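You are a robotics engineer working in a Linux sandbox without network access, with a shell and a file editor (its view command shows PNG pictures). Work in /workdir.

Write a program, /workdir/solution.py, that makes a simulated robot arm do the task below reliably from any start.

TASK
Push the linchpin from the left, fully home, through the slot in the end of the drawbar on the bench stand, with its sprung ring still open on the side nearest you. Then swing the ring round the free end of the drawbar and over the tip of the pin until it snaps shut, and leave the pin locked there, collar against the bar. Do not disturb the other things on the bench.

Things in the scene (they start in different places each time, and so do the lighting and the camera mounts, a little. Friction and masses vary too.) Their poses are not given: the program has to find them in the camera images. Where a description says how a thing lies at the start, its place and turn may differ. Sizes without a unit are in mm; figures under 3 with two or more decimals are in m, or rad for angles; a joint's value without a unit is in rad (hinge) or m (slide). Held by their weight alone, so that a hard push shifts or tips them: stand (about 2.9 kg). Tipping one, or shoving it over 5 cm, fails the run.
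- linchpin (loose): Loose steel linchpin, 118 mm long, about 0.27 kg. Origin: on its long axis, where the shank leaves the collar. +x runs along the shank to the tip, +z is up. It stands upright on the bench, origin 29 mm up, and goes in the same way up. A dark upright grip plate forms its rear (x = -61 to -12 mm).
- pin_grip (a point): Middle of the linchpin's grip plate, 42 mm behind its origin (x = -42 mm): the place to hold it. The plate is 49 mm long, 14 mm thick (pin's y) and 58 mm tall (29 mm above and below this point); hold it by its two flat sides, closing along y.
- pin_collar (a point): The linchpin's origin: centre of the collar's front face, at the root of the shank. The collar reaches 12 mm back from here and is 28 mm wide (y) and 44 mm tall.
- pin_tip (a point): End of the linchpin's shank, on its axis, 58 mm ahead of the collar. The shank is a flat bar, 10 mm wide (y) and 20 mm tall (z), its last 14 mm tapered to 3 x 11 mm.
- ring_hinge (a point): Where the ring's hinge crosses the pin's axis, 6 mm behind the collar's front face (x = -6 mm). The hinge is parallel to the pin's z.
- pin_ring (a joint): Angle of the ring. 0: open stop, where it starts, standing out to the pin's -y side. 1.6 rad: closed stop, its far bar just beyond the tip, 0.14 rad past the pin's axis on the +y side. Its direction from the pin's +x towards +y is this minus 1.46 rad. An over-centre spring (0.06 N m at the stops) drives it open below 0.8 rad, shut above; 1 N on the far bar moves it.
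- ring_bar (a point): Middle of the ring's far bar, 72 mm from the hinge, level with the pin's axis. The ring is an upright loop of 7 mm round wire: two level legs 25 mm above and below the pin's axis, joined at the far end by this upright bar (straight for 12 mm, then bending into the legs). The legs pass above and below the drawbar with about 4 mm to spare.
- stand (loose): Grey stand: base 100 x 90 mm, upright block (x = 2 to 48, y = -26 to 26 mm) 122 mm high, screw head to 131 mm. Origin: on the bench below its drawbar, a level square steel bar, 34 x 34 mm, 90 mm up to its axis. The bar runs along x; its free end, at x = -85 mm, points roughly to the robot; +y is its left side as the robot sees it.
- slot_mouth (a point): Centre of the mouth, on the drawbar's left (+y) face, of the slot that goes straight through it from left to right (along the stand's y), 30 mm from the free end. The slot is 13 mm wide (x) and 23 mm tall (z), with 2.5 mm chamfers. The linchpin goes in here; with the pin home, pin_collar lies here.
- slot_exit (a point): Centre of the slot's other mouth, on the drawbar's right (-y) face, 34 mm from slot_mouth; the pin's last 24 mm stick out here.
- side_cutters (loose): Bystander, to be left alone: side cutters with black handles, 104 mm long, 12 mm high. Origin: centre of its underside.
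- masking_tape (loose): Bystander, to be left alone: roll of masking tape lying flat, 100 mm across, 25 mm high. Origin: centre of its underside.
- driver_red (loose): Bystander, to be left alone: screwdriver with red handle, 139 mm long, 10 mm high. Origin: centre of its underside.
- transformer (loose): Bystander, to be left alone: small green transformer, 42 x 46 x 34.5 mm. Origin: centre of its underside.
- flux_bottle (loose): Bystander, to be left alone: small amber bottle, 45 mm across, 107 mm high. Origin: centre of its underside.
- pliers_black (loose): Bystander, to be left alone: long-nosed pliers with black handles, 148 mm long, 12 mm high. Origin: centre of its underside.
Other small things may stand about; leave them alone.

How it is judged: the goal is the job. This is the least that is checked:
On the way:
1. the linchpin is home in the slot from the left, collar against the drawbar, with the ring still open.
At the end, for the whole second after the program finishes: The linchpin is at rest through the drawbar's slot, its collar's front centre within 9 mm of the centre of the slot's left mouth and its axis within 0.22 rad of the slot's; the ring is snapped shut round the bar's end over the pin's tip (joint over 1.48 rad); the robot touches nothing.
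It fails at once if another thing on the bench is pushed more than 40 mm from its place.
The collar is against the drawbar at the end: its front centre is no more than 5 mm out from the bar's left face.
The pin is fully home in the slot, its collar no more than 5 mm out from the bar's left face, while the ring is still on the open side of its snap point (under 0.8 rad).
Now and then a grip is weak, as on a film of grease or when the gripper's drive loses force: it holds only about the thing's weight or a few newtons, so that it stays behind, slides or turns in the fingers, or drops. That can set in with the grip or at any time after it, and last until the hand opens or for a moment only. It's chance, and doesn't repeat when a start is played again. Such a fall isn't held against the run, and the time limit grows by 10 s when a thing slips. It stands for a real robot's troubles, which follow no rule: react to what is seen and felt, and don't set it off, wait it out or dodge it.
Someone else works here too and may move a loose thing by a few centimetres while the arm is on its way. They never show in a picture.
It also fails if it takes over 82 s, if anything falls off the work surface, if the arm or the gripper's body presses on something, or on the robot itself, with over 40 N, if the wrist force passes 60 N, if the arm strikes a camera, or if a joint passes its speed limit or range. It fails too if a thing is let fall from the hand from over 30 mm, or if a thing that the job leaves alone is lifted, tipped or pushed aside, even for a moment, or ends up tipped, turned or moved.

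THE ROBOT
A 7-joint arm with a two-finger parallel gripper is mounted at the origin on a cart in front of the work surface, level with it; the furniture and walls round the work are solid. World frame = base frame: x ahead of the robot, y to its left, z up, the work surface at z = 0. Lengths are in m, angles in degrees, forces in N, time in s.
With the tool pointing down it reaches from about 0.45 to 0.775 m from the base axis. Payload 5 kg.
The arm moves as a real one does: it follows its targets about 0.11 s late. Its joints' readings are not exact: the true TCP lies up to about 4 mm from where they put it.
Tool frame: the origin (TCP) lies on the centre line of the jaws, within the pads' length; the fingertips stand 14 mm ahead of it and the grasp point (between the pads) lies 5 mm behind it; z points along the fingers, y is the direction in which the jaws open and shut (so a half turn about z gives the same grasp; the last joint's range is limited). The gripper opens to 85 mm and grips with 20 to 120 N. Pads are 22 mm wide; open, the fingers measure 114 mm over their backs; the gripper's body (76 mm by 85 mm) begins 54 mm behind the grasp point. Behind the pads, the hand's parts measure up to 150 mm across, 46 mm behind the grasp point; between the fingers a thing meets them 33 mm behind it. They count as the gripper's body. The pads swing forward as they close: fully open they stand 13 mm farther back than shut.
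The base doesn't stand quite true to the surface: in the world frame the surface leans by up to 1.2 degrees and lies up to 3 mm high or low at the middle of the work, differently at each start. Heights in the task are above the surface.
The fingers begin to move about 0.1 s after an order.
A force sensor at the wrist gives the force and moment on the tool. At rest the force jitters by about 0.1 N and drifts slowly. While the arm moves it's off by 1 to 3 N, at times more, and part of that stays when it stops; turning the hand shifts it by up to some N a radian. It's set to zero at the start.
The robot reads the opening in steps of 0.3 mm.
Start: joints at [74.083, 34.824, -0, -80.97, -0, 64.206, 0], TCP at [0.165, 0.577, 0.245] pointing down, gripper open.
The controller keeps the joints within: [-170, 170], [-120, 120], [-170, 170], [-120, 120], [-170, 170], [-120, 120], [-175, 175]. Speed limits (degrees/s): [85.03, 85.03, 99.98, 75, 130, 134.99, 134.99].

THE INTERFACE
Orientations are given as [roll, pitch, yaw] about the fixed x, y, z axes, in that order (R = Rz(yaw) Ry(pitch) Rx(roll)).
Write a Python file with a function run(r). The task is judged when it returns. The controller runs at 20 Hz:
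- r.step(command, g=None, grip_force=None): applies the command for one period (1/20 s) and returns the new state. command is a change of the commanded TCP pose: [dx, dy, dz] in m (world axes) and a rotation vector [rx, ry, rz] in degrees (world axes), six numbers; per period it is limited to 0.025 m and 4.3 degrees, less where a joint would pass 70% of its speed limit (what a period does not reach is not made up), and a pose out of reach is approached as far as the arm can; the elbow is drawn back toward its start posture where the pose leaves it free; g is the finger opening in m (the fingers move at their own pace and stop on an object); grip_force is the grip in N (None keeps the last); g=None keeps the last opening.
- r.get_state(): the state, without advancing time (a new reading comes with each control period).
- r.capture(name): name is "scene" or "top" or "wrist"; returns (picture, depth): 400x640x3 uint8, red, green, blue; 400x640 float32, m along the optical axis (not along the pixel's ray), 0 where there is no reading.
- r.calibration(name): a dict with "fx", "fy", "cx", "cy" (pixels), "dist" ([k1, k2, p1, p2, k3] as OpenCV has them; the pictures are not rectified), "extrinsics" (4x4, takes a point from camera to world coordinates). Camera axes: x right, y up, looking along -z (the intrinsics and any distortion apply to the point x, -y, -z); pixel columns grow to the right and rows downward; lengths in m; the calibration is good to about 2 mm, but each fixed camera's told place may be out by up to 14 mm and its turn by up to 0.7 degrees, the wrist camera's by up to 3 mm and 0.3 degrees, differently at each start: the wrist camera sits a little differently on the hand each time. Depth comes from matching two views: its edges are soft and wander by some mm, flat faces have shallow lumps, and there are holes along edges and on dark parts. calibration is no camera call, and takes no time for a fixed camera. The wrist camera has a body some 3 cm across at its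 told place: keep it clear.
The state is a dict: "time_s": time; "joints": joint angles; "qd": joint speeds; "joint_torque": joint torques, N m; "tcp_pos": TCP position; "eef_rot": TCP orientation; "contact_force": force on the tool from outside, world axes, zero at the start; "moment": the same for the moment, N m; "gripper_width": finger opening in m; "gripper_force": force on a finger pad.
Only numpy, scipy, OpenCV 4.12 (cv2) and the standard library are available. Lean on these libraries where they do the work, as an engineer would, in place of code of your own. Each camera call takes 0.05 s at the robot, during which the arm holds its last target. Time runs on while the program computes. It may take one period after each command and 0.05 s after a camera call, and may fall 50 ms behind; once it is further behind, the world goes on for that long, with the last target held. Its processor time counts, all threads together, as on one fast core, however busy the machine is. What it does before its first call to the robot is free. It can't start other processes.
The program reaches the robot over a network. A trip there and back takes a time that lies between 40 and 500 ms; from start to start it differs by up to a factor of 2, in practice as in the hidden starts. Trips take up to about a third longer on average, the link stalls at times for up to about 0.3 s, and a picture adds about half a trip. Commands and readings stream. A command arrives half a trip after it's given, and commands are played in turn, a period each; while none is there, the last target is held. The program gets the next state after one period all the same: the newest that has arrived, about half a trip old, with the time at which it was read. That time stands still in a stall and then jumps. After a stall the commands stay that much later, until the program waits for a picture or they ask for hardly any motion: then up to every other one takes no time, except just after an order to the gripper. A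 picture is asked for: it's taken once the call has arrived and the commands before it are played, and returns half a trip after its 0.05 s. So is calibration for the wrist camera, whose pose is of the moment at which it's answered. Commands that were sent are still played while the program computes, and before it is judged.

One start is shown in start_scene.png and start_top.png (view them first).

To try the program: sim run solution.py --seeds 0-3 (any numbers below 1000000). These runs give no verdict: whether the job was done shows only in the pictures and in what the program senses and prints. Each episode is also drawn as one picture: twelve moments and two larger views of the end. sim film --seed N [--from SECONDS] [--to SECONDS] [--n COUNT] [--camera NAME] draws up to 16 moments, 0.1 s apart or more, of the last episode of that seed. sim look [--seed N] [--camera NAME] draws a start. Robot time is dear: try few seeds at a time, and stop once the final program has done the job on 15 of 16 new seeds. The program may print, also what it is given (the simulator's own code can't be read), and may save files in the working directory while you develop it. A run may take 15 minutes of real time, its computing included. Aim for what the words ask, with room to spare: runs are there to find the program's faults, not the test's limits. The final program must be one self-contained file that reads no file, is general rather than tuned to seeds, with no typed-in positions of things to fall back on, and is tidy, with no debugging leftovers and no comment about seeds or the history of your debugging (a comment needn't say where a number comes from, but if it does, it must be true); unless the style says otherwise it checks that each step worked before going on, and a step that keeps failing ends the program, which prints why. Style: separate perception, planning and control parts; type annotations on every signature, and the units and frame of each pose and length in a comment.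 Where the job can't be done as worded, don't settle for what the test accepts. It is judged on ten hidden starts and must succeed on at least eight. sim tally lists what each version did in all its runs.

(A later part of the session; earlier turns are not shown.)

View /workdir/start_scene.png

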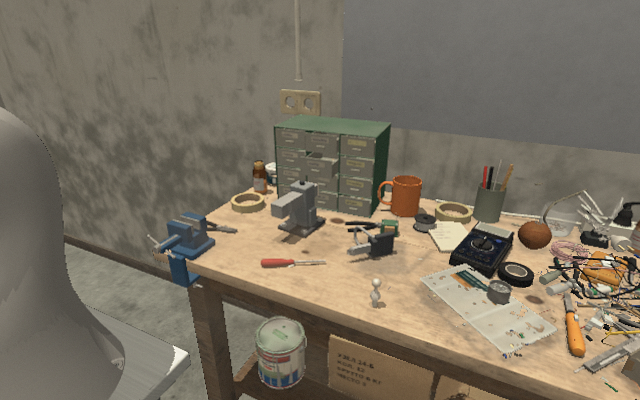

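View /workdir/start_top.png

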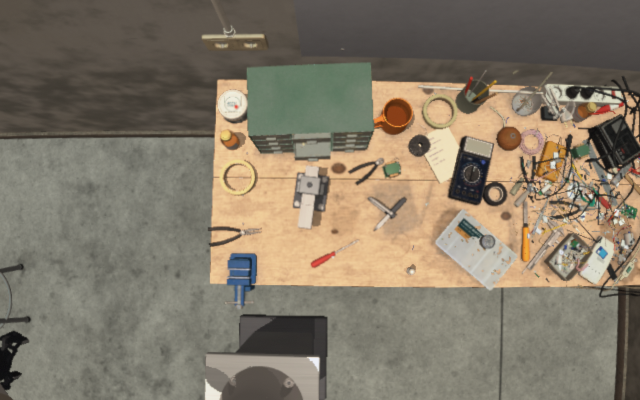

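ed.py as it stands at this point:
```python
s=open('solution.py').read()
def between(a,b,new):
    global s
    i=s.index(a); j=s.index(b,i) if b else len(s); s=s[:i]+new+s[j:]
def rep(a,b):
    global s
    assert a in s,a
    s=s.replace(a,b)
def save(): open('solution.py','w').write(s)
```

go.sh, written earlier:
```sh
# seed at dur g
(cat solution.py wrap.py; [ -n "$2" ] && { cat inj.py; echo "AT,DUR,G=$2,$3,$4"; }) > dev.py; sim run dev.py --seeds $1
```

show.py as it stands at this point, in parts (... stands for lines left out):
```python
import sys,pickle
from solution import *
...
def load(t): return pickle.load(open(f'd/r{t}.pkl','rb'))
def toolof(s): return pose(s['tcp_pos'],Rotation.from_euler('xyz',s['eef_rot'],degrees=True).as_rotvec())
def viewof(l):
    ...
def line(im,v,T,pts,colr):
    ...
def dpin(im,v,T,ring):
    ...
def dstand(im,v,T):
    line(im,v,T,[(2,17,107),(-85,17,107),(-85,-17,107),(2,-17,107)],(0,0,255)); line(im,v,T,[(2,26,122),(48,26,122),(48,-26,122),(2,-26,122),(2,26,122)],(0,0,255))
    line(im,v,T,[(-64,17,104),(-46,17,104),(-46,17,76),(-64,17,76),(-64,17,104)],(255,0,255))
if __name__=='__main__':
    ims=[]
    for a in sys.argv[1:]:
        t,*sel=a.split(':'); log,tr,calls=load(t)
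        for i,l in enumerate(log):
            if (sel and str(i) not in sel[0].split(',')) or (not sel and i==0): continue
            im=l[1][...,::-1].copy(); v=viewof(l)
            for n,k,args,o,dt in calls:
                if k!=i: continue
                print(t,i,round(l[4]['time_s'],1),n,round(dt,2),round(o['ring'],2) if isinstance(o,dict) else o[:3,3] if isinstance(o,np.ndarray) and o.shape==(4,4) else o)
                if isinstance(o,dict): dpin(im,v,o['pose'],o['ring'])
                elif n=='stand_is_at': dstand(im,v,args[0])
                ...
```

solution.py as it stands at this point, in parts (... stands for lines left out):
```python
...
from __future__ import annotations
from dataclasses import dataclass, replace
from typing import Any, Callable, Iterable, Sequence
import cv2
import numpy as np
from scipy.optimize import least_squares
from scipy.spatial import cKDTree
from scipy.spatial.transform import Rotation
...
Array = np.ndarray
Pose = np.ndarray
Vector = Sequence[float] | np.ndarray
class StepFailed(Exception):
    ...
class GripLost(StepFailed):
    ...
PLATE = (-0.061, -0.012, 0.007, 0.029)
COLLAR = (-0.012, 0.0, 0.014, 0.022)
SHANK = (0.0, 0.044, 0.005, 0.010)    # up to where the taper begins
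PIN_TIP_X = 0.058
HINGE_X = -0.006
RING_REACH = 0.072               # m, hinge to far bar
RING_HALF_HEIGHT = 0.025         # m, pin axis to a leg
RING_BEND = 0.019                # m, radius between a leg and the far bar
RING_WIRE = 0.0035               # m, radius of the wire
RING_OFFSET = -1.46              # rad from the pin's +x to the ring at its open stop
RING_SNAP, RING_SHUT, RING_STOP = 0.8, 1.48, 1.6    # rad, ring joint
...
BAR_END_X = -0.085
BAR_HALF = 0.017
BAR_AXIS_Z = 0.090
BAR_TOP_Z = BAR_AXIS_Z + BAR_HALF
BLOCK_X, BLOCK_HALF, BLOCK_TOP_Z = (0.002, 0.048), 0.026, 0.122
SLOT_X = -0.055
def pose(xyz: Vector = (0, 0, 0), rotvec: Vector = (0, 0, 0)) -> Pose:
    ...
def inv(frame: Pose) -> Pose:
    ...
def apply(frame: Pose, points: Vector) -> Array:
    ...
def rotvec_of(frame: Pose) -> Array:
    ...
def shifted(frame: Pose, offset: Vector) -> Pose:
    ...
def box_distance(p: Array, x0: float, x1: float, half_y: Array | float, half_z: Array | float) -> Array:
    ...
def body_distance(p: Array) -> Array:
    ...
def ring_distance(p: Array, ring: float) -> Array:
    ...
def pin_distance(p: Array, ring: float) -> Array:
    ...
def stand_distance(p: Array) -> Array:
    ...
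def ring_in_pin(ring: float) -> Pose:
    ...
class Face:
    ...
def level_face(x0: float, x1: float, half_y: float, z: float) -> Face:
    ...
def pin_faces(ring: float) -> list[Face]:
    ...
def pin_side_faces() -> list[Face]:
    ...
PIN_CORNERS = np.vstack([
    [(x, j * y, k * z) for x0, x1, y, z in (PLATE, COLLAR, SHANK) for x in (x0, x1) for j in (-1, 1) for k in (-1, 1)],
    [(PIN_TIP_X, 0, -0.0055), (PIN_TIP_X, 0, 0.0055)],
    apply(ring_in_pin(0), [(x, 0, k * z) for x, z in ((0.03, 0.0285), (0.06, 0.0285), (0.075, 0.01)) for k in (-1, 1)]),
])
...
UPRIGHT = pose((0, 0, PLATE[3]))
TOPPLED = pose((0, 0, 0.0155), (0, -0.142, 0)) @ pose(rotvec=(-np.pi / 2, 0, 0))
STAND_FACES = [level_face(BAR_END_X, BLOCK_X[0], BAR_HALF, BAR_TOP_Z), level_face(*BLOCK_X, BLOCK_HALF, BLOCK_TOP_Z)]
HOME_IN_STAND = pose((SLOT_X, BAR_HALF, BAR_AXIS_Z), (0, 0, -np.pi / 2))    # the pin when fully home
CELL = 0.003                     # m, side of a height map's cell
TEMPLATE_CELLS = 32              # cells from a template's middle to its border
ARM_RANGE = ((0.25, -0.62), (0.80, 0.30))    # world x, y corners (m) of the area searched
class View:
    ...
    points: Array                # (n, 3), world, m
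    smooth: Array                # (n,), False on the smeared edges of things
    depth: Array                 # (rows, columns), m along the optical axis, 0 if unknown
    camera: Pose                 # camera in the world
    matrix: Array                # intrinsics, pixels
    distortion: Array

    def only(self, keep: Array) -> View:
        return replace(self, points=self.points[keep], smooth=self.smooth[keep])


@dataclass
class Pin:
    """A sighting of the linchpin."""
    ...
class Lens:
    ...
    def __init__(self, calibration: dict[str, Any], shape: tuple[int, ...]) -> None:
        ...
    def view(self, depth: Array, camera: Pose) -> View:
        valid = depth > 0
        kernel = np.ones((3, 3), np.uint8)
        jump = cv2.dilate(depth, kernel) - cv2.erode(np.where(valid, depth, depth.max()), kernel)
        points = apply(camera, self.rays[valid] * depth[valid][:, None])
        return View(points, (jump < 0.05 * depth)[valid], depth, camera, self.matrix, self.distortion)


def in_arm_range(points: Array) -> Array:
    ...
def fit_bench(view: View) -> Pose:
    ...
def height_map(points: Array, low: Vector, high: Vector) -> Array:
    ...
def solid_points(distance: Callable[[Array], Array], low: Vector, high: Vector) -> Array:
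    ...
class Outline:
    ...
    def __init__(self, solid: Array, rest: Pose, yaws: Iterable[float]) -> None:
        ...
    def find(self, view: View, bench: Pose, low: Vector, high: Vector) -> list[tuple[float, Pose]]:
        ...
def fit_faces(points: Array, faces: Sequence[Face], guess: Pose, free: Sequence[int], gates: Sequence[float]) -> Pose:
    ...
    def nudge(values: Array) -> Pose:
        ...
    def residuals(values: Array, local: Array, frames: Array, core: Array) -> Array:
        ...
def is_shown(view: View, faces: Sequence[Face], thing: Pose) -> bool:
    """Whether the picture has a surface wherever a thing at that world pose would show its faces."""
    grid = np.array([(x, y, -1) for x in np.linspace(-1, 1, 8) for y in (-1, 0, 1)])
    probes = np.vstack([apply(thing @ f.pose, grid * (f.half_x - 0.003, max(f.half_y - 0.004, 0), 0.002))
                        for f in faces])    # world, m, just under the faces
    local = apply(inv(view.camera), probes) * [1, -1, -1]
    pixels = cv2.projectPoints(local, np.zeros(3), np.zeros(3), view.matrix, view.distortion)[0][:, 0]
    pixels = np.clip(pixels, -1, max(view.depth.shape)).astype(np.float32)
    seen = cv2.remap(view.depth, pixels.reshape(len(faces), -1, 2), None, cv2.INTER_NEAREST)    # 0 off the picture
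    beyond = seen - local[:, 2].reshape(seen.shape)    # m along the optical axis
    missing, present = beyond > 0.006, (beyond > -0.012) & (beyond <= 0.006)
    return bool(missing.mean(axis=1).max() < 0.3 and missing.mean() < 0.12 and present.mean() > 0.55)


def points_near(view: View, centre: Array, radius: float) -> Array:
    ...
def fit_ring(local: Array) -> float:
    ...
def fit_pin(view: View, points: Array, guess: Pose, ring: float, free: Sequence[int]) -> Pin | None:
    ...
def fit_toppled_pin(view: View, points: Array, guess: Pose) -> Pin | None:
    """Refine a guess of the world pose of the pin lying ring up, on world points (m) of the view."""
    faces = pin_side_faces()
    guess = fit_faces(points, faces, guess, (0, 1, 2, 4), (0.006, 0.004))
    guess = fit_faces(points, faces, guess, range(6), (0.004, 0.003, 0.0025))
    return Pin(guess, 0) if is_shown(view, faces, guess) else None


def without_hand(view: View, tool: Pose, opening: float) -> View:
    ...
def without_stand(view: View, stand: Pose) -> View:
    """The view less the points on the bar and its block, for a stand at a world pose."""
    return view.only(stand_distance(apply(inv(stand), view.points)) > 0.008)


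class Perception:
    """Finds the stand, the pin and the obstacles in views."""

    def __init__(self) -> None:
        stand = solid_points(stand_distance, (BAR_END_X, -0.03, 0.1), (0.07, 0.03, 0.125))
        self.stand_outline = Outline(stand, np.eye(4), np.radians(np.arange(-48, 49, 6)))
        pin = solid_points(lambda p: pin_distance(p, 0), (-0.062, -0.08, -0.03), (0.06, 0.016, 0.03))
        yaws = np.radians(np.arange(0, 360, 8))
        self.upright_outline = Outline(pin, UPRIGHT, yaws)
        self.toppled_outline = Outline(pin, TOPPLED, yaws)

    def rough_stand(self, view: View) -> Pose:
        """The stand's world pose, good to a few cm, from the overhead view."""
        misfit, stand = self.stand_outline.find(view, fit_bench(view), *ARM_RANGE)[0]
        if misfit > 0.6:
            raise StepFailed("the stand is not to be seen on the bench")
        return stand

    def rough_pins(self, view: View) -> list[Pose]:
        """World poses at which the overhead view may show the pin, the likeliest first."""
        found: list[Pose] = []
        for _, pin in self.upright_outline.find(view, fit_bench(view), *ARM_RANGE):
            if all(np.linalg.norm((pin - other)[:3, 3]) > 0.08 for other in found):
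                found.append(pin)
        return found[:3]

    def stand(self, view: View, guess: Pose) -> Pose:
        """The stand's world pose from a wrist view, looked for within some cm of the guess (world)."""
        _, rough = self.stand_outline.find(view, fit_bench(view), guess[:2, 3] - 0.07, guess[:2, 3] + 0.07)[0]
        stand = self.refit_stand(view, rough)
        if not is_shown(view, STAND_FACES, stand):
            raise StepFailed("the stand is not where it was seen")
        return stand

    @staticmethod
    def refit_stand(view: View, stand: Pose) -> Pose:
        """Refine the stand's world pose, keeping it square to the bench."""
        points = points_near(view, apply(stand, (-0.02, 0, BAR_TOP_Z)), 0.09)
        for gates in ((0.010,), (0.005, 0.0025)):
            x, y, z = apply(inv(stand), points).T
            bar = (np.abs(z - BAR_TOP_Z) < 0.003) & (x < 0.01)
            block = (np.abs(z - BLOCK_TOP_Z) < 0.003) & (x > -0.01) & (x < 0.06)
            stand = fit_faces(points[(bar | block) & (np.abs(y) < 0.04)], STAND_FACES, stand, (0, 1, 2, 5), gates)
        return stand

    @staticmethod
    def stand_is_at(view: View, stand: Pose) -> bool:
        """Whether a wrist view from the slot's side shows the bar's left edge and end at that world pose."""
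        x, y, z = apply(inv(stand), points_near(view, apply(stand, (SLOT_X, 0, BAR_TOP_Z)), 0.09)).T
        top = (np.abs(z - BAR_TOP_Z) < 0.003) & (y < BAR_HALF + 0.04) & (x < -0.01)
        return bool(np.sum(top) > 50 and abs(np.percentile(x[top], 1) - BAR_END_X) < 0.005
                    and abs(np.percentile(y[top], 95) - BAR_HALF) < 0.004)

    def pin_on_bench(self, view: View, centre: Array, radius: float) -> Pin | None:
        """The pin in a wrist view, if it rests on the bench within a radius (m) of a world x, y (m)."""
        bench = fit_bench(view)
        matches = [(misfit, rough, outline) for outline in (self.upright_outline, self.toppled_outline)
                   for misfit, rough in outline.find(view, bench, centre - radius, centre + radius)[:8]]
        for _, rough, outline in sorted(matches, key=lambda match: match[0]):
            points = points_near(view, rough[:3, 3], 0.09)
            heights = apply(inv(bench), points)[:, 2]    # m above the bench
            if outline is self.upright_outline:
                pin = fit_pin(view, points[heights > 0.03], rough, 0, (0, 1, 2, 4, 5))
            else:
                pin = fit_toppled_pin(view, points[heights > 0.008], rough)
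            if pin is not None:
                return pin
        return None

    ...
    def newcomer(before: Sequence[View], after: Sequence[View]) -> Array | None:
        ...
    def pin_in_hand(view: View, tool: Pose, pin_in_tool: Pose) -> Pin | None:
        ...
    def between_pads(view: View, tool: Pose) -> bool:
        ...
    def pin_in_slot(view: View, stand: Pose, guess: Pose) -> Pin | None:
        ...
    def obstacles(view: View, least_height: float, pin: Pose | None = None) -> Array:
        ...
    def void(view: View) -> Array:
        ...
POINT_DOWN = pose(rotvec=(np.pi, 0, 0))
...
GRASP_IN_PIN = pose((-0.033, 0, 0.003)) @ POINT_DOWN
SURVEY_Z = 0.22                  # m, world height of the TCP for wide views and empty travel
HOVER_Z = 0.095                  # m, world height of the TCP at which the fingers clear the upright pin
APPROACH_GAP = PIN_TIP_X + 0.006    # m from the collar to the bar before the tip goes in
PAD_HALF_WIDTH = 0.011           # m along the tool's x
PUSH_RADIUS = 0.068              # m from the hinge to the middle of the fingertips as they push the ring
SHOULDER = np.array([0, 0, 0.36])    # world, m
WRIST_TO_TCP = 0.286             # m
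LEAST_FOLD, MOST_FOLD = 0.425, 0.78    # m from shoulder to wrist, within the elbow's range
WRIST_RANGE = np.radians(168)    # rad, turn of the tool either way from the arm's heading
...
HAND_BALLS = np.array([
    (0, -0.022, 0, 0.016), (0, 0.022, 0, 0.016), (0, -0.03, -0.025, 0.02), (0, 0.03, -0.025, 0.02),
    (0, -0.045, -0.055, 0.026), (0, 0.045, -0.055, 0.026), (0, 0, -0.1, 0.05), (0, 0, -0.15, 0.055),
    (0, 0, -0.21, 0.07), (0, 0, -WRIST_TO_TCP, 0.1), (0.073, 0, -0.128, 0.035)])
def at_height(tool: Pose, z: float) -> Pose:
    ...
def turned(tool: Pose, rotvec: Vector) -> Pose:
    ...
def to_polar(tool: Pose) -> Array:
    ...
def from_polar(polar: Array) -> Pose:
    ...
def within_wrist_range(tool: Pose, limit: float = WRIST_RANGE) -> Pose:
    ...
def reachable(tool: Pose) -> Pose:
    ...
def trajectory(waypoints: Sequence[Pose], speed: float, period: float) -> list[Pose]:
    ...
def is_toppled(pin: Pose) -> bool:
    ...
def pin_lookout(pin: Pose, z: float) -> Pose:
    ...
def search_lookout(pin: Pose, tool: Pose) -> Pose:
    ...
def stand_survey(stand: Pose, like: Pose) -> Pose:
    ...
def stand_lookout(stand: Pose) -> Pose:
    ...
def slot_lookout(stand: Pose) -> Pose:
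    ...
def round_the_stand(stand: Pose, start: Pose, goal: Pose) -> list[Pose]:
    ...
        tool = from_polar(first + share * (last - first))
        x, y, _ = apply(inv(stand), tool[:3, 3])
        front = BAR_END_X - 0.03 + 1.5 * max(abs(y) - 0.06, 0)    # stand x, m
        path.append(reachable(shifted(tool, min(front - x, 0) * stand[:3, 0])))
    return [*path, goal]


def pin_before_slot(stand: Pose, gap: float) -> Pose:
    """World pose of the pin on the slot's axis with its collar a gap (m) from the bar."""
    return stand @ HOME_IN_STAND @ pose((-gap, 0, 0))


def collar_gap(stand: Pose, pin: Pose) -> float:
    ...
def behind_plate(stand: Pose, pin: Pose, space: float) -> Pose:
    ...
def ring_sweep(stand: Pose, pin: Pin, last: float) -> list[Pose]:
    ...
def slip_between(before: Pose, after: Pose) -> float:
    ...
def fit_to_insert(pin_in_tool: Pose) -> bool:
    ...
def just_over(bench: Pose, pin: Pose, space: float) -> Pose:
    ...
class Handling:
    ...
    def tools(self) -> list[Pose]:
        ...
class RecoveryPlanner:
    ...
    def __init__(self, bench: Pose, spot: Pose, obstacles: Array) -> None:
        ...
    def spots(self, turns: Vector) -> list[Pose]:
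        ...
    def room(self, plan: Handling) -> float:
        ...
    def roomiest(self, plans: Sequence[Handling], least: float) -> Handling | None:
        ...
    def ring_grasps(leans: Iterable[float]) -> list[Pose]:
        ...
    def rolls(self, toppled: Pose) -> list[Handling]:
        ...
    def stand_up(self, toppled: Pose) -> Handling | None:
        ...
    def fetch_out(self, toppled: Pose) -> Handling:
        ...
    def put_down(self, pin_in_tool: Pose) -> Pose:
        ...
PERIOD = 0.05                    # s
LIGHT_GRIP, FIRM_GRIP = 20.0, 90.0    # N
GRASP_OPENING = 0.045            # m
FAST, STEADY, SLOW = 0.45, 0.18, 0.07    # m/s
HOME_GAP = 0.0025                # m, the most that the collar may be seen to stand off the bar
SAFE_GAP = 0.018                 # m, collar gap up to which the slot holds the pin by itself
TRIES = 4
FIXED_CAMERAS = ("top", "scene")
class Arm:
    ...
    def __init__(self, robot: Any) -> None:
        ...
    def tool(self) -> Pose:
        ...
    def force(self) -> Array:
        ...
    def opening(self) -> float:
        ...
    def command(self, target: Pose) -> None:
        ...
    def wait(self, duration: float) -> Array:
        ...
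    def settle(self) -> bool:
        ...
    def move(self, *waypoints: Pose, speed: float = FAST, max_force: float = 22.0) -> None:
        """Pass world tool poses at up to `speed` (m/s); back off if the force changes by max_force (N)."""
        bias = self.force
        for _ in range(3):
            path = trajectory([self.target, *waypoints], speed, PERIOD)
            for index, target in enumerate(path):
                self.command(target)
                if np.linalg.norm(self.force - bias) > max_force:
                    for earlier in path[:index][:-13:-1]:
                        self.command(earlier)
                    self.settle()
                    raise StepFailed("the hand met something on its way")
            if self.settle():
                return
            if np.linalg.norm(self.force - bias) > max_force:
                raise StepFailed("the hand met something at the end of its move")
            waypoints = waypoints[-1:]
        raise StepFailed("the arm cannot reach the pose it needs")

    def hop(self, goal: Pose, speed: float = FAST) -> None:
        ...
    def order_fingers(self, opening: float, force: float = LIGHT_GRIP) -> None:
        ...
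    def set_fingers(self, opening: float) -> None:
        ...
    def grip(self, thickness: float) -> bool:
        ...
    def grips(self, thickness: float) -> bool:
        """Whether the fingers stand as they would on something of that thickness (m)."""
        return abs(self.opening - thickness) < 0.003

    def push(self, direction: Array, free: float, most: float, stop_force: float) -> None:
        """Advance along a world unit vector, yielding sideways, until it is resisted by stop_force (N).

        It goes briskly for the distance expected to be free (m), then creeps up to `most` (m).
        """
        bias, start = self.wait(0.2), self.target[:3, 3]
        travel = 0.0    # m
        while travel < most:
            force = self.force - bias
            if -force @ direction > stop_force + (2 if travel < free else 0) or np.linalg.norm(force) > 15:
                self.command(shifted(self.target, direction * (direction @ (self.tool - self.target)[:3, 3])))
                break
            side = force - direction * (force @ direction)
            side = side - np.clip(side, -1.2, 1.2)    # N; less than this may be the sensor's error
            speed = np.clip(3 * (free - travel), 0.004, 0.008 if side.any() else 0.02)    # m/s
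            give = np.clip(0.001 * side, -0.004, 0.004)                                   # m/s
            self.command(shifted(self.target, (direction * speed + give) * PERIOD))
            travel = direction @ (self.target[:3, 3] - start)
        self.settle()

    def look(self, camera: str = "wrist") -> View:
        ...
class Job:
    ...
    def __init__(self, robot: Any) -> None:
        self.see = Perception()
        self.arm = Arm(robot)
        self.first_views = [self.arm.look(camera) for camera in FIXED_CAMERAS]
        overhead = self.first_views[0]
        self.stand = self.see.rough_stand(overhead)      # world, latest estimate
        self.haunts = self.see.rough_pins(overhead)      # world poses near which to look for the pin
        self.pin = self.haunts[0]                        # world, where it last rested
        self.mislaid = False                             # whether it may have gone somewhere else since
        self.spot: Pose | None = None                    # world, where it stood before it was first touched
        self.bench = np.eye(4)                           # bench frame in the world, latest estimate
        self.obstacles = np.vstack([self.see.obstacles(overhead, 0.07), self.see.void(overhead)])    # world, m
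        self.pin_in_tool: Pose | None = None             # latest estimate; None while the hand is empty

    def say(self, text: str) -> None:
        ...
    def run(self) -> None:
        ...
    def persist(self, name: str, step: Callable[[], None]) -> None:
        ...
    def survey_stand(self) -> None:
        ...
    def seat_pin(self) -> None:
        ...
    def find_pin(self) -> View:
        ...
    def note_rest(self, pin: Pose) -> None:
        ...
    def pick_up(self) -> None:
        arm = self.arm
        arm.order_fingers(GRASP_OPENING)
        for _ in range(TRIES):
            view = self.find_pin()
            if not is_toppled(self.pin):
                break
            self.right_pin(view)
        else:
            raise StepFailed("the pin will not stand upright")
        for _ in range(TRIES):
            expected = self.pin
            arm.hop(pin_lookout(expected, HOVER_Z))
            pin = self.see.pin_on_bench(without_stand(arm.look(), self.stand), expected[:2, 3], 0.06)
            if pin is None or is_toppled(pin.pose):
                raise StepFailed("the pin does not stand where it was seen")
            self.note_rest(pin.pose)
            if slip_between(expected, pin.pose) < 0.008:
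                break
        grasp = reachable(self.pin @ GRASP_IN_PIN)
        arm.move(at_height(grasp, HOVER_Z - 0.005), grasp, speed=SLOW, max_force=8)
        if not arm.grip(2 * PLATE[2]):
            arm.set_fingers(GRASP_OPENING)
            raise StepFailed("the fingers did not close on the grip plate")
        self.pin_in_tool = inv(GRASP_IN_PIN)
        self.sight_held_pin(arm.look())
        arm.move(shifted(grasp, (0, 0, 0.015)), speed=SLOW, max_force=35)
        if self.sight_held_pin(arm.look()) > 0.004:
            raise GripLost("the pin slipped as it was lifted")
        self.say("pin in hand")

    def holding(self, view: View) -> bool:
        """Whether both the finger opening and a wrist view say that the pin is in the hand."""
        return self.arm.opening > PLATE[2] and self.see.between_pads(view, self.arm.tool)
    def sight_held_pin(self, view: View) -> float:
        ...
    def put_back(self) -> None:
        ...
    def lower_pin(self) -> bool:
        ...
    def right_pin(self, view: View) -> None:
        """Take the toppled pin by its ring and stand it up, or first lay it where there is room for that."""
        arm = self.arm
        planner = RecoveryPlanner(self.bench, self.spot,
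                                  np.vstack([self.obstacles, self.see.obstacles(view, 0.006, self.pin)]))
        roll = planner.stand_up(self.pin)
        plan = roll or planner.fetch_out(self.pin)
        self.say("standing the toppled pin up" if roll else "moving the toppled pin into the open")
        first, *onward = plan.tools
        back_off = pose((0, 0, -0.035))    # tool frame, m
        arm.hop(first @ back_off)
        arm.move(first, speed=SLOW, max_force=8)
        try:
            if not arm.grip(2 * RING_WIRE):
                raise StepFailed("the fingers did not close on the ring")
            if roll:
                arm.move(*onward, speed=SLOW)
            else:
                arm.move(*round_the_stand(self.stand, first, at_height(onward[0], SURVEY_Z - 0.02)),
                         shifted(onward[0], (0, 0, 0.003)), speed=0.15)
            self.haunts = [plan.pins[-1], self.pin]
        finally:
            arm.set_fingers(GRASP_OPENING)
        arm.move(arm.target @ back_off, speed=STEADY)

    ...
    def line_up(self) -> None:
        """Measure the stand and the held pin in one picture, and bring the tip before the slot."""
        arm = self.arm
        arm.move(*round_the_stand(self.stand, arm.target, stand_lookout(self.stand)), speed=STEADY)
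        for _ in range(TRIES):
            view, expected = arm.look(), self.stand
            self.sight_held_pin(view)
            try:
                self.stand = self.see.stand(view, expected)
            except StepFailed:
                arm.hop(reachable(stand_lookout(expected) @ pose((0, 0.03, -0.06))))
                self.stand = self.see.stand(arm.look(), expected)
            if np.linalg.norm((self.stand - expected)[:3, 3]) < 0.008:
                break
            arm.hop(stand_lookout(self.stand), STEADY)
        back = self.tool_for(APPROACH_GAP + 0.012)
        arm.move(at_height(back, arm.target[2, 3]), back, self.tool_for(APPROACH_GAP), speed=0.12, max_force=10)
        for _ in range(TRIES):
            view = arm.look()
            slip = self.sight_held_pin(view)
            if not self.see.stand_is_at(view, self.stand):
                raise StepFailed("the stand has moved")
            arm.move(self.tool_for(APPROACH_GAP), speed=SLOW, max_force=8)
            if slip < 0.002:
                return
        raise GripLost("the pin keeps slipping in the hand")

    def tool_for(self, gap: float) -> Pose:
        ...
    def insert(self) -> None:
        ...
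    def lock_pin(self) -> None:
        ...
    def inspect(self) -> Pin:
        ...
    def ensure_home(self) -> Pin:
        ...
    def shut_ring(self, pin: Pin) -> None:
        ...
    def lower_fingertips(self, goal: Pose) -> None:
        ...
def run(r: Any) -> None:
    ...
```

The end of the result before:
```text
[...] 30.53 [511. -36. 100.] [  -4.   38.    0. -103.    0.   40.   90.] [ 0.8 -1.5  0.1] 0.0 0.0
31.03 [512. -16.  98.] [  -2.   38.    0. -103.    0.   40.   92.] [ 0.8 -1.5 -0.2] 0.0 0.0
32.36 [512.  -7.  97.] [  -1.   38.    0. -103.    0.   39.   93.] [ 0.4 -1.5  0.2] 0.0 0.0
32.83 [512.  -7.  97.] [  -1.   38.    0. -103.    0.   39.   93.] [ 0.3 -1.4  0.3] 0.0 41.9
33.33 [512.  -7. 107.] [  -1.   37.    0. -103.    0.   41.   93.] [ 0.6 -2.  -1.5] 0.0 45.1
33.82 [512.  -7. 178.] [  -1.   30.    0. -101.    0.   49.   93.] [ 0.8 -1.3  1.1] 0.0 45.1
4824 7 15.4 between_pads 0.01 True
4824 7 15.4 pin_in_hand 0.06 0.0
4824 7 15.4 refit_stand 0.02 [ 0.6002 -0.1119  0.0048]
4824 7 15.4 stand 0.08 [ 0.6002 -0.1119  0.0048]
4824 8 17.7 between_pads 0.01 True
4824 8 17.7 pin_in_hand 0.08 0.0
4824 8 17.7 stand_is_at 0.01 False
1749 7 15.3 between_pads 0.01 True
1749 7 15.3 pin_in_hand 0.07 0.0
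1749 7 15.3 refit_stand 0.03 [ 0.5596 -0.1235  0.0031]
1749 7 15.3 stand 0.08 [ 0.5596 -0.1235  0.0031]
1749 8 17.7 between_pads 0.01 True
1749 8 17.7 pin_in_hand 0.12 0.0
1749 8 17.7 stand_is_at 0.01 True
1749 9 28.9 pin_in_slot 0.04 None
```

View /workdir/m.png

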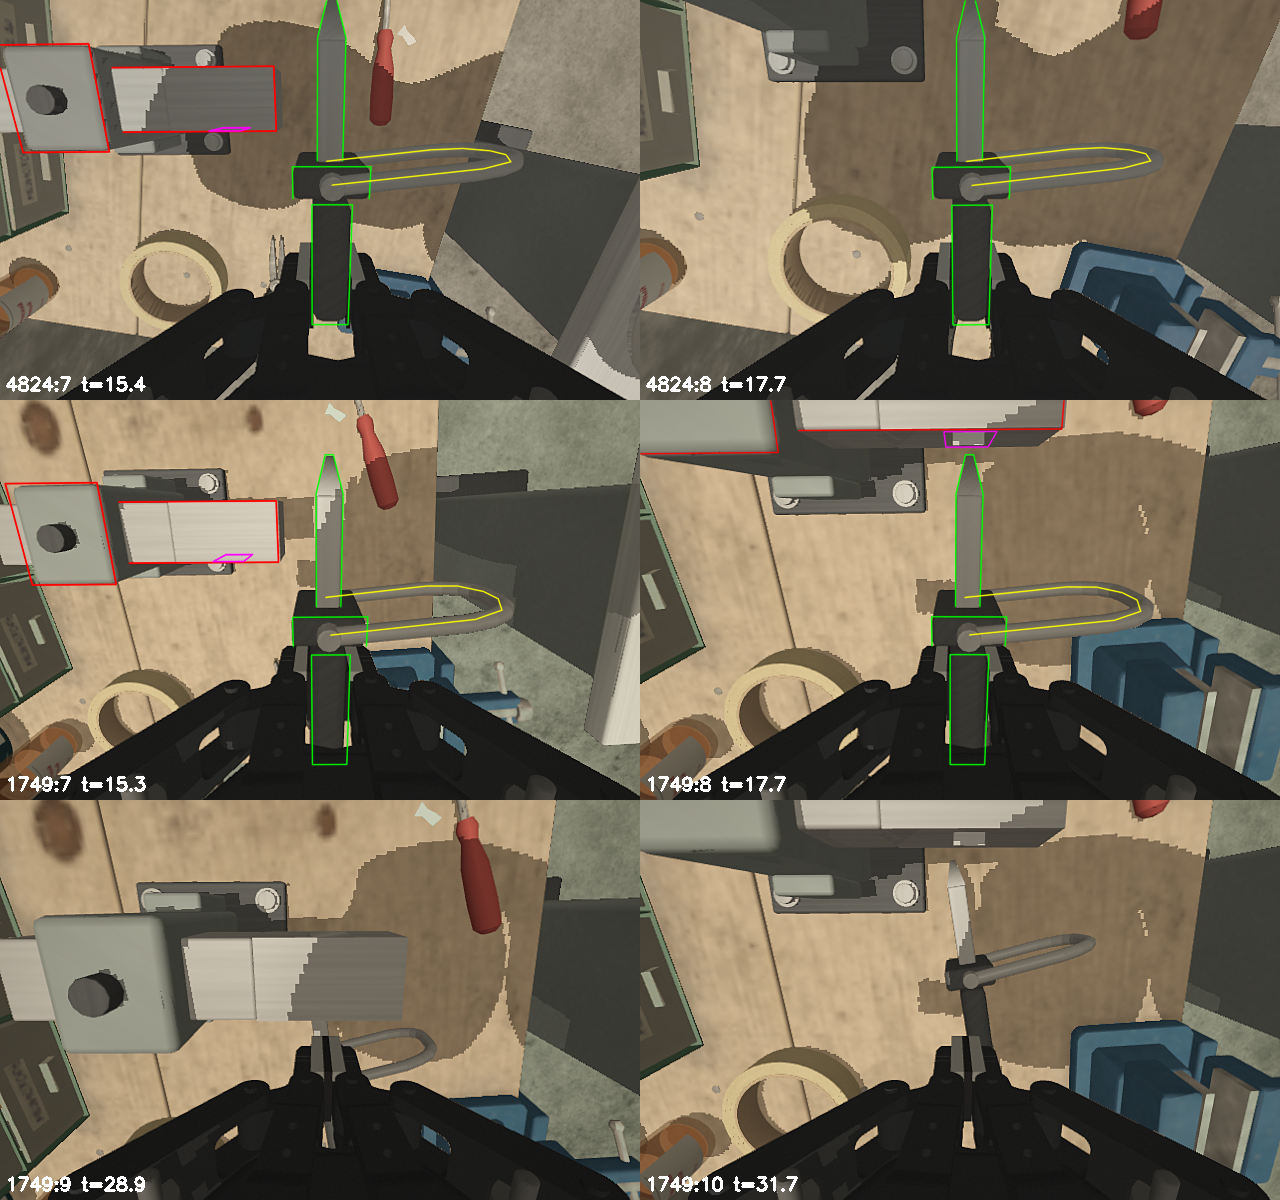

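```bash
cd /workdir; python3 - <<'E'
from ed import *
rep('''    def only(self, keep: Array) -> View:
''','''    def pixels(self, points: Array) -> Array:
        """Columns and rows at which world points (m) appear."""
        local = apply(inv(self.camera), points) * [1, -1, -1]
        return cv2.projectPoints(local, np.zeros(3), np.zeros(3), self.matrix, self.distortion)[0][:, 0]

    def only(self, keep: Array) -> View:
        """The view with just the marked points."""
''')
between("    local = apply(inv(view.camera), probes)","    seen = cv2.remap","    pixels = np.clip(view.pixels(probes), -1, max(view.depth.shape)).astype(np.float32)\n")
rep("beyond = seen - local[:, 2].reshape","beyond = seen + apply(inv(view.camera), probes)[:, 2].reshape")
between("    def stand_is_at","        x, y, z",'''    def stand_has_moved(view: View, stand: Pose) -> bool:
        """Whether a wrist view from the slot's side shows that the bar is not at that world pose."""
''')
between("        return bool(np.sum(top) > 50","    def pin_on_bench",'''        if np.sum(top) < 200:    # no bar: that tells something only if its edge should be well in the picture
            return bool(view.pixels(apply(stand, [(SLOT_X, BAR_HALF, BAR_TOP_Z)]))[0, 1] > 10)
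        return bool(abs(np.percentile(x[top], 1) - BAR_END_X) > 0.005
                    or abs(np.percentile(y[top], 95) - BAR_HALF) > 0.004)

''')
rep("not self.see.stand_is_at(","self.see.stand_has_moved(")
between("        It goes briskly","            force = self.force - bias",'''        It goes briskly for the distance expected to be free (m), then creeps up to `most` (m).
        It ends early if the fingers lose what they hold.
        """
        bias, start, opening = self.wait(0.2), self.target[:3, 3], self.opening
        travel, aside = 0.0, np.zeros(3)    # m along the direction; m, world axes
        while travel < most and self.opening > opening - 0.005:
''')
between("            give = np.clip","        self.settle()",'''            travel += speed * PERIOD
            aside = np.clip(aside + np.clip(0.001 * side, -0.004, 0.004) * PERIOD, -0.005, 0.005)
            self.command(shifted(self.target, start + travel * direction + aside - self.target[:3, 3]))
''')
rep('''def pin_before_slot''','''def from_under_bar(stand: Pose, pin: Pose) -> Array:
    """Least level shift (world, m) after which the pin can rise past the bar; poses in the world."""
    footprint = apply(inv(stand) @ pin, PIN_CORNERS) * (1, 1, 0) + (0, 0, BAR_AXIS_Z)    # stand frame, m
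    for distance in np.arange(0, 0.15, 0.005):
        for shift in distance * np.array([(0, 1, 0), (0, -1, 0), (-1, 0, 0)]):
            if stand_distance(footprint + shift).min() > 0.012:
                return stand[:3, :3] @ shift
    raise StepFailed("the pin is trapped under the bar")


def clear_of_stand(stand: Pose, tool: Pose) -> bool:
    """Whether the hand has room beside the bar and its block; poses in the world."""
    return bool(np.min(stand_distance(apply(inv(stand) @ tool, HAND_BALLS[:, :3])) - HAND_BALLS[:, 3]) > -0.003)


def pin_before_slot''')
rep('''            expected = self.pin
''','''            expected = self.pin
            if not all(clear_of_stand(self.stand, pin_lookout(expected, z)) for z in (HOVER_Z, expected[2, 3])):
                raise StepFailed("the pin stands too close to the stand for the hand")
''')
rep('''        self.say("pin in hand")
''','''        self.say("pin in hand")
        shift = from_under_bar(self.stand, self.pin)
        if shift.any():
            arm.move(shifted(arm.target, shift), speed=SLOW, max_force=8)
''')
rep('''                arm.move(*round_the_stand(self.stand, first, at''','''                lifted = shifted(first, (0, 0, 0.012))
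                clear = shifted(lifted, from_under_bar(self.stand, self.pin))
                arm.move(lifted, clear, *round_the_stand(self.stand, clear, at''')
save()
E
sed -i "s/n=='stand_is_at'/n in('stand_is_at','stand_has_moved')/" show.py
bash go.sh 15 45 9 .0148; bash go.sh 17 125 9 .0148
(cat solution.py wrap.py inj.py; cat <<'E'
AT,DUR,G=50,4,.0138
GRASP_IN_PIN[0,3]=-.052
_push=Arm.push
def push(s,d,free,most,f): return _push(s,d,*((free-.008,free-.007) if free>.05 else (free,most)),f)
Arm.push=push
E
) > dev.py; sim run dev.py --seeds 18
```

```text
seed 15: ran (24.42 s, 2.64 s of it while the program computed)
  peaks (forces smoothed over 0.04 s; joint_speed as a share of its limit): {'wrist_N': 4.82, 'joint_speed': 0.49}
  printed:
     12.6 s  pin in hand
     17.1 s  putting the pin in: the pin has dropped out of the hand
     19.9 s  putting the pin in: the pin has toppled where there is no room to stand it up
     21.2 s  putting the pin in: the pin has toppled where there is no room to stand it up
     22.5 s  putting the pin in: the pin is not to be seen on the bench with its ring open
    Stopped: putting the pin in failed 4 times, last because the pin is not to be seen on the bench with its ring open.
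    log 0628
seed 15 drawn, picture: /workdir/pics/film_26_15.png
1 run
seed 17: ran (53.45 s, 2.51 s of it while the program computed)
  peaks (forces smoothed over 0.04 s; joint_speed as a share of its limit): {'wrist_N': 6.62, 'joint_speed': 0.49}
  printed:
     11.9 s  pin in hand
     21.7 s  putting the pin in: the pin has dropped out of the hand
     30.4 s  pin in hand
     41.2 s  pin in the slot, collar -1.0 mm off the bar
     43.1 s  collar 0.9 mm off the bar, ring at 0.00 rad
     51.9 s  collar 0.3 mm off the bar, ring at 1.56 rad
     51.9 s  done: the pin is home and its ring is shut
    log 1749
seed 17 drawn, picture: /workdir/pics/film_27_17.png
1 run
seed 18: ran (45.09 s, 1.72 s of it while the program computed)
  peaks (forces smoothed over 0.04 s; joint_speed as a share of its limit): {'wrist_N': 6.77, 'joint_speed': 0.5}; upsets: ['linchpin was moved 35 mm at 5.2 s']
  printed:
     12.1 s  pin in hand
     22.4 s  pin in the slot, collar 9.2 mm off the bar
     24.3 s  collar 10.0 mm off the bar, ring at 0.00 rad
     35.5 s  collar 1.1 mm off the bar, ring at 0.00 rad
     43.6 s  collar 0.2 mm off the bar, ring at 1.60 rad
     43.6 s  done: the pin is home and its ring is shut
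    log 4824
seed 18 drawn, picture: /workdir/pics/film_28_18.png
1 run
```

```bash
cd /workdir; python3 show.py 0628:3,8,9,10,11,12; cat > t6.py <<'E'
from show import *
see=Perception()
log,tr,calls=load('0628'); pins=[(k,o['pose']) for n,k,a,o,dt in calls if n=='pin_on_bench' and o]
k,p=pins[-1]; v=viewof(log[k]); spot=pins[0][1]; print(spot[:3,3],p[:3,3],(inv(fit_bench(v))@p)[2])
parts=[see.obstacles(viewof(log[0]),.07),see.void(viewof(log[0])),see.obstacles(viewof(log[pins[0][0]]),.006,spot),see.obstacles(v,.006,p)]
pl=RecoveryPlanner(fit_bench(v),spot,np.vstack(parts))
print(np.array([round(max(pl.room(x) for x in pl.rolls(s@TOPPLED))*1e3) for s in pl.spots((0,np.pi))]).reshape(10,5))
print([pl.room(Handling(g,[p,shifted(p,(0,0,.2))])) for g in pl.ring_grasps(np.radians((0,-15,15)))])
im=np.full((800,1400,3),255,'u1')
for P,c in zip(parts,[(0,0,255),(0,200,200),(255,0,0),(0,150,0)]):
    for q in P: cv2.circle(im,(int((.3-q[1])*1500),int((.8-q[0])*1500)),1,c,-1)
for q in pl.places: cv2.circle(im,(int((.3-q[1])*1500),int((.8-q[0])*1500)),4,(0,0,0),1)
cv2.imwrite('m2.png',im)
log,tr,calls=load('4824')
for n,k,a,o,dt in calls:
    if n=='pin_in_hand': T=GRASP_IN_PIN@inv(a[0])@o['pose']; print(T[:3,3],rotvec_of(T))
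E
python3 t6.py
```

View /workdir/m.png

View /workdir/m2.png

```text
0628 3 5.6 pin_on_bench 0.22 0.0
0628 12 19.9 pin_on_bench 0.22 0
[ 0.5361 -0.3705  0.0265] [ 0.6008 -0.2245  0.0143] [ 0.1495 -0.9866 -0.0657  0.0141]
[[  -29   -12   -36   -16   -32]
 [  -35   -39   -18   -10   -17]
 [   -3   -42   -22 -1000   -40]
 [  -16   -27    -2   -19    -4]
 [  -60 -1000   -53 -1000   -11]
 [  -37   -21   -43   -28   -40]
 [  -50   -41   -50   -11   -13]
 [  -50   -51   -46   -61   -35]
 [  -53   -51   -29   -30    -1]
 [  -72   -87   -65 -1000   -61]]
[-0.02138844652143312, -0.02138844652143312, -0.03184779911292974, -0.03184779911292974, -0.024941334267794657, -0.0072538591436016285]
[ 0.0189 -0.0002 -0.    ] [-0.     -0.001   0.0024]
[ 0.0188 -0.0003 -0.0002] [-0.      0.0019  0.0062]
[ 0.019   0.0001 -0.0001] [-0.0001  0.0034 -0.0016]
[ 0.0191  0.0001 -0.0002] [-0.0001  0.0046 -0.0016]
```

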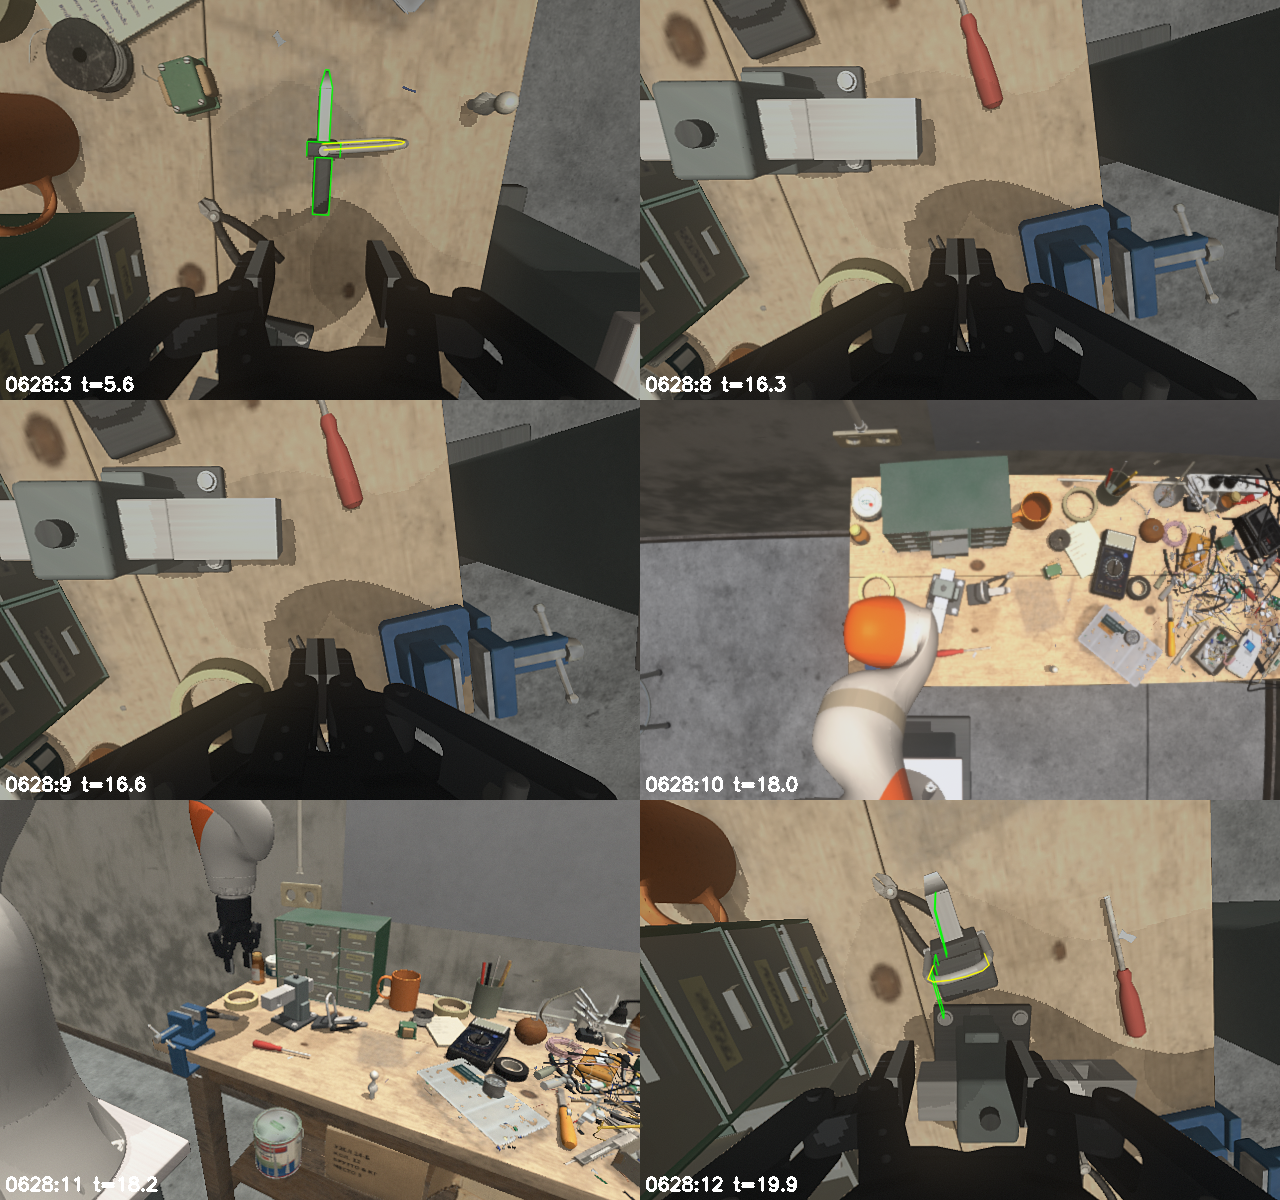

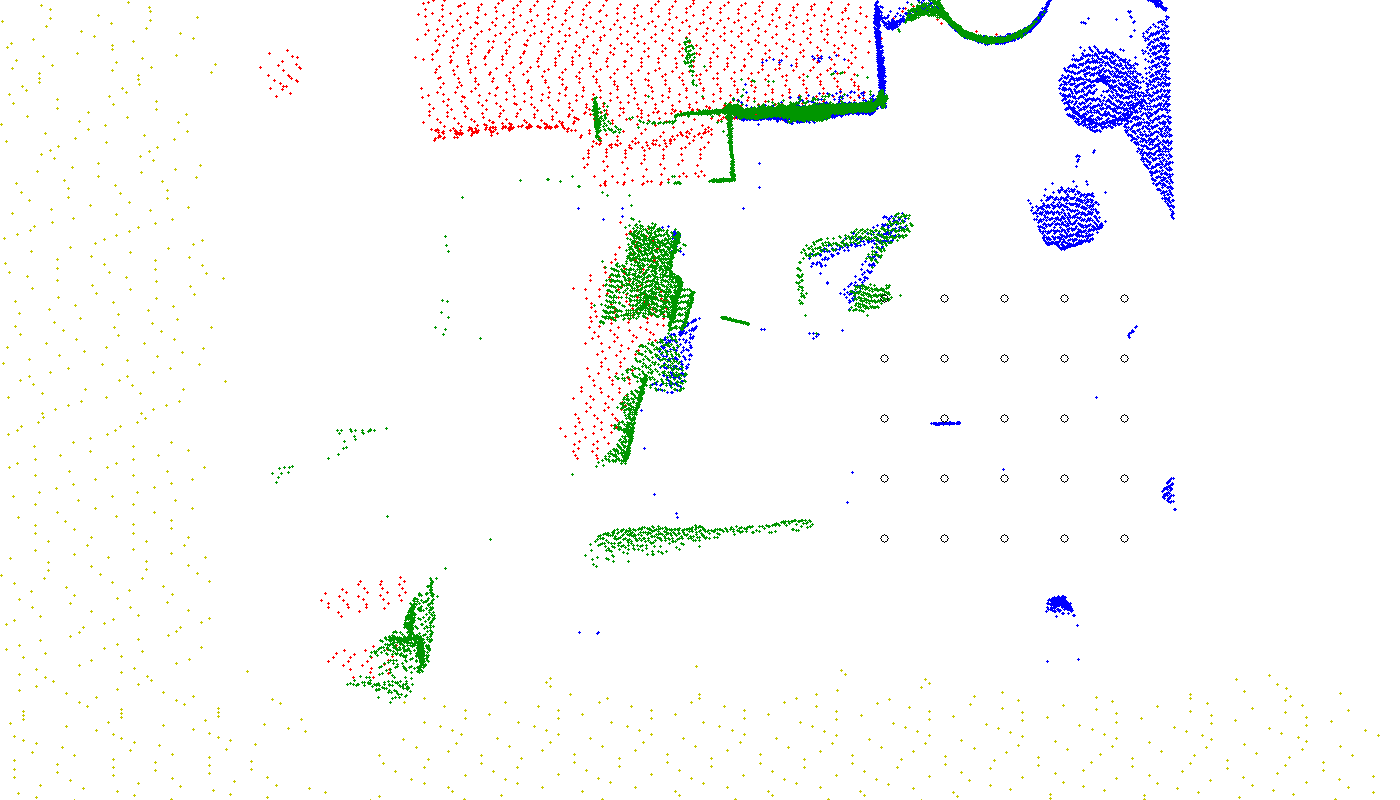

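```bash
cd /workdir; python3 - <<'E'
from ed import *
rep('''        return View(points, (jump < 0.05 * depth)[valid], depth''','''        smooth = (jump < 0.05 * depth) & (cv2.medianBlur(valid.astype(np.uint8), 3) > 0)
        return View(points, smooth[valid], depth''')
between("    faces = pin_side_faces()","\n\n\n",'''    faces, top = pin_side_faces(), apply(ring_in_pin(0), (RING_REACH, 0, 0))    # top: pin frame, m
    fits = []
    for tilt in ((0, 0, 0), (0, 0, -0.25), (0, 0, 0.2), (0.2, 0, 0), (-0.2, 0, 0)):    # rad; it may lie on something
        start = fit_faces(points, faces, guess @ pose(top, tilt) @ pose(-top), (0, 1, 2, 4), (0.006, 0.004))
        fits.append(fit_faces(points, faces, start, range(6), (0.005, 0.004, 0.004, 0.0025)))
    best = max(fits, key=lambda fit: np.sum(np.abs(pin_distance(apply(inv(fit), points), 0)) < 0.0015))
    return Pin(best, 0) if is_shown(view, faces, best) else None''')
rep("        self.obstacles = np.vstack([self.see.obstacles(overhead, 0.07), self.see.void(overhead)])    # world, m","        self.obstacles = np.vstack([self.see.obstacles(overhead, 0.02, self.pin),\n                                    self.see.void(overhead)])    # world points, m")
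save()
E
python3 - <<'E'
s=open('/workdir/t6.py').read()
s=s.replace("spot=pins[0][1];","spot=pins[0][1]; st=[o for n,k,a,o,dt in calls if n=='stand'][0]\nims=[]\nfor kk in [k for n,k,a,o,dt in calls if n=='pin_on_bench'][-3:]:\n    vv=viewof(log[kk]); q=see.pin_on_bench(without_stand(vv,st),p[:2,3],.08); im=log[kk][1][...,::-1].copy(); print(kk,q and q.pose[2]); q and dpin(im,vv,q.pose,0); ims.append(im[:,100:540])\ncv2.imwrite('m.png',np.hstack(ims))\np=see.pin_on_bench(without_stand(v,st),p[:2,3],.08).pose;").replace("(log[0]),.07)","(log[0]),.02,calls[1][3][0])")
open('/workdir/t6.py','w').write(s)
E
python3 t6.py
```

View /workdir/m.png

View /workdir/m2.png

```text
12 [ 0.0858 -0.9961 -0.0223  0.0136]
13 [ 0.0781 -0.9968 -0.0192  0.0134]
14 [ 0.094  -0.9955 -0.0124  0.0138]
[ 0.5361 -0.3705  0.0265] [ 0.5992 -0.2242  0.0134] [ 0.0939 -0.9952 -0.0262  0.0133]
[[  -29   -11   -36   -16   -30]
 [  -34   -40   -18   -12   -17]
 [   -3   -43   -22 -1000   -40]
 [  -16   -27    -4   -20    -5]
 [  -60 -1000   -53 -1000   -11]
 [  -37   -21   -43   -28   -39]
 [  -51   -42   -50   -11   -15]
 [  -49   -52   -45   -60   -36]
 [  -52   -51   -27   -31    -2]
 [  -74   -88   -67 -1000   -61]]
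[-0.01947005816095217, -0.01947005816095217, -1.0, -1.0, -0.017761726913509204, -0.0005488352535018073]
[ 0.0189 -0.0002 -0.    ] [-0.     -0.001   0.0024]
[ 0.0188 -0.0003 -0.0002] [-0.      0.0019  0.0062]
[ 0.019   0.0001 -0.0001] [-0.0001  0.0034 -0.0016]
[ 0.0191  0.0001 -0.0002] [-0.0001  0.0046 -0.0016]
```

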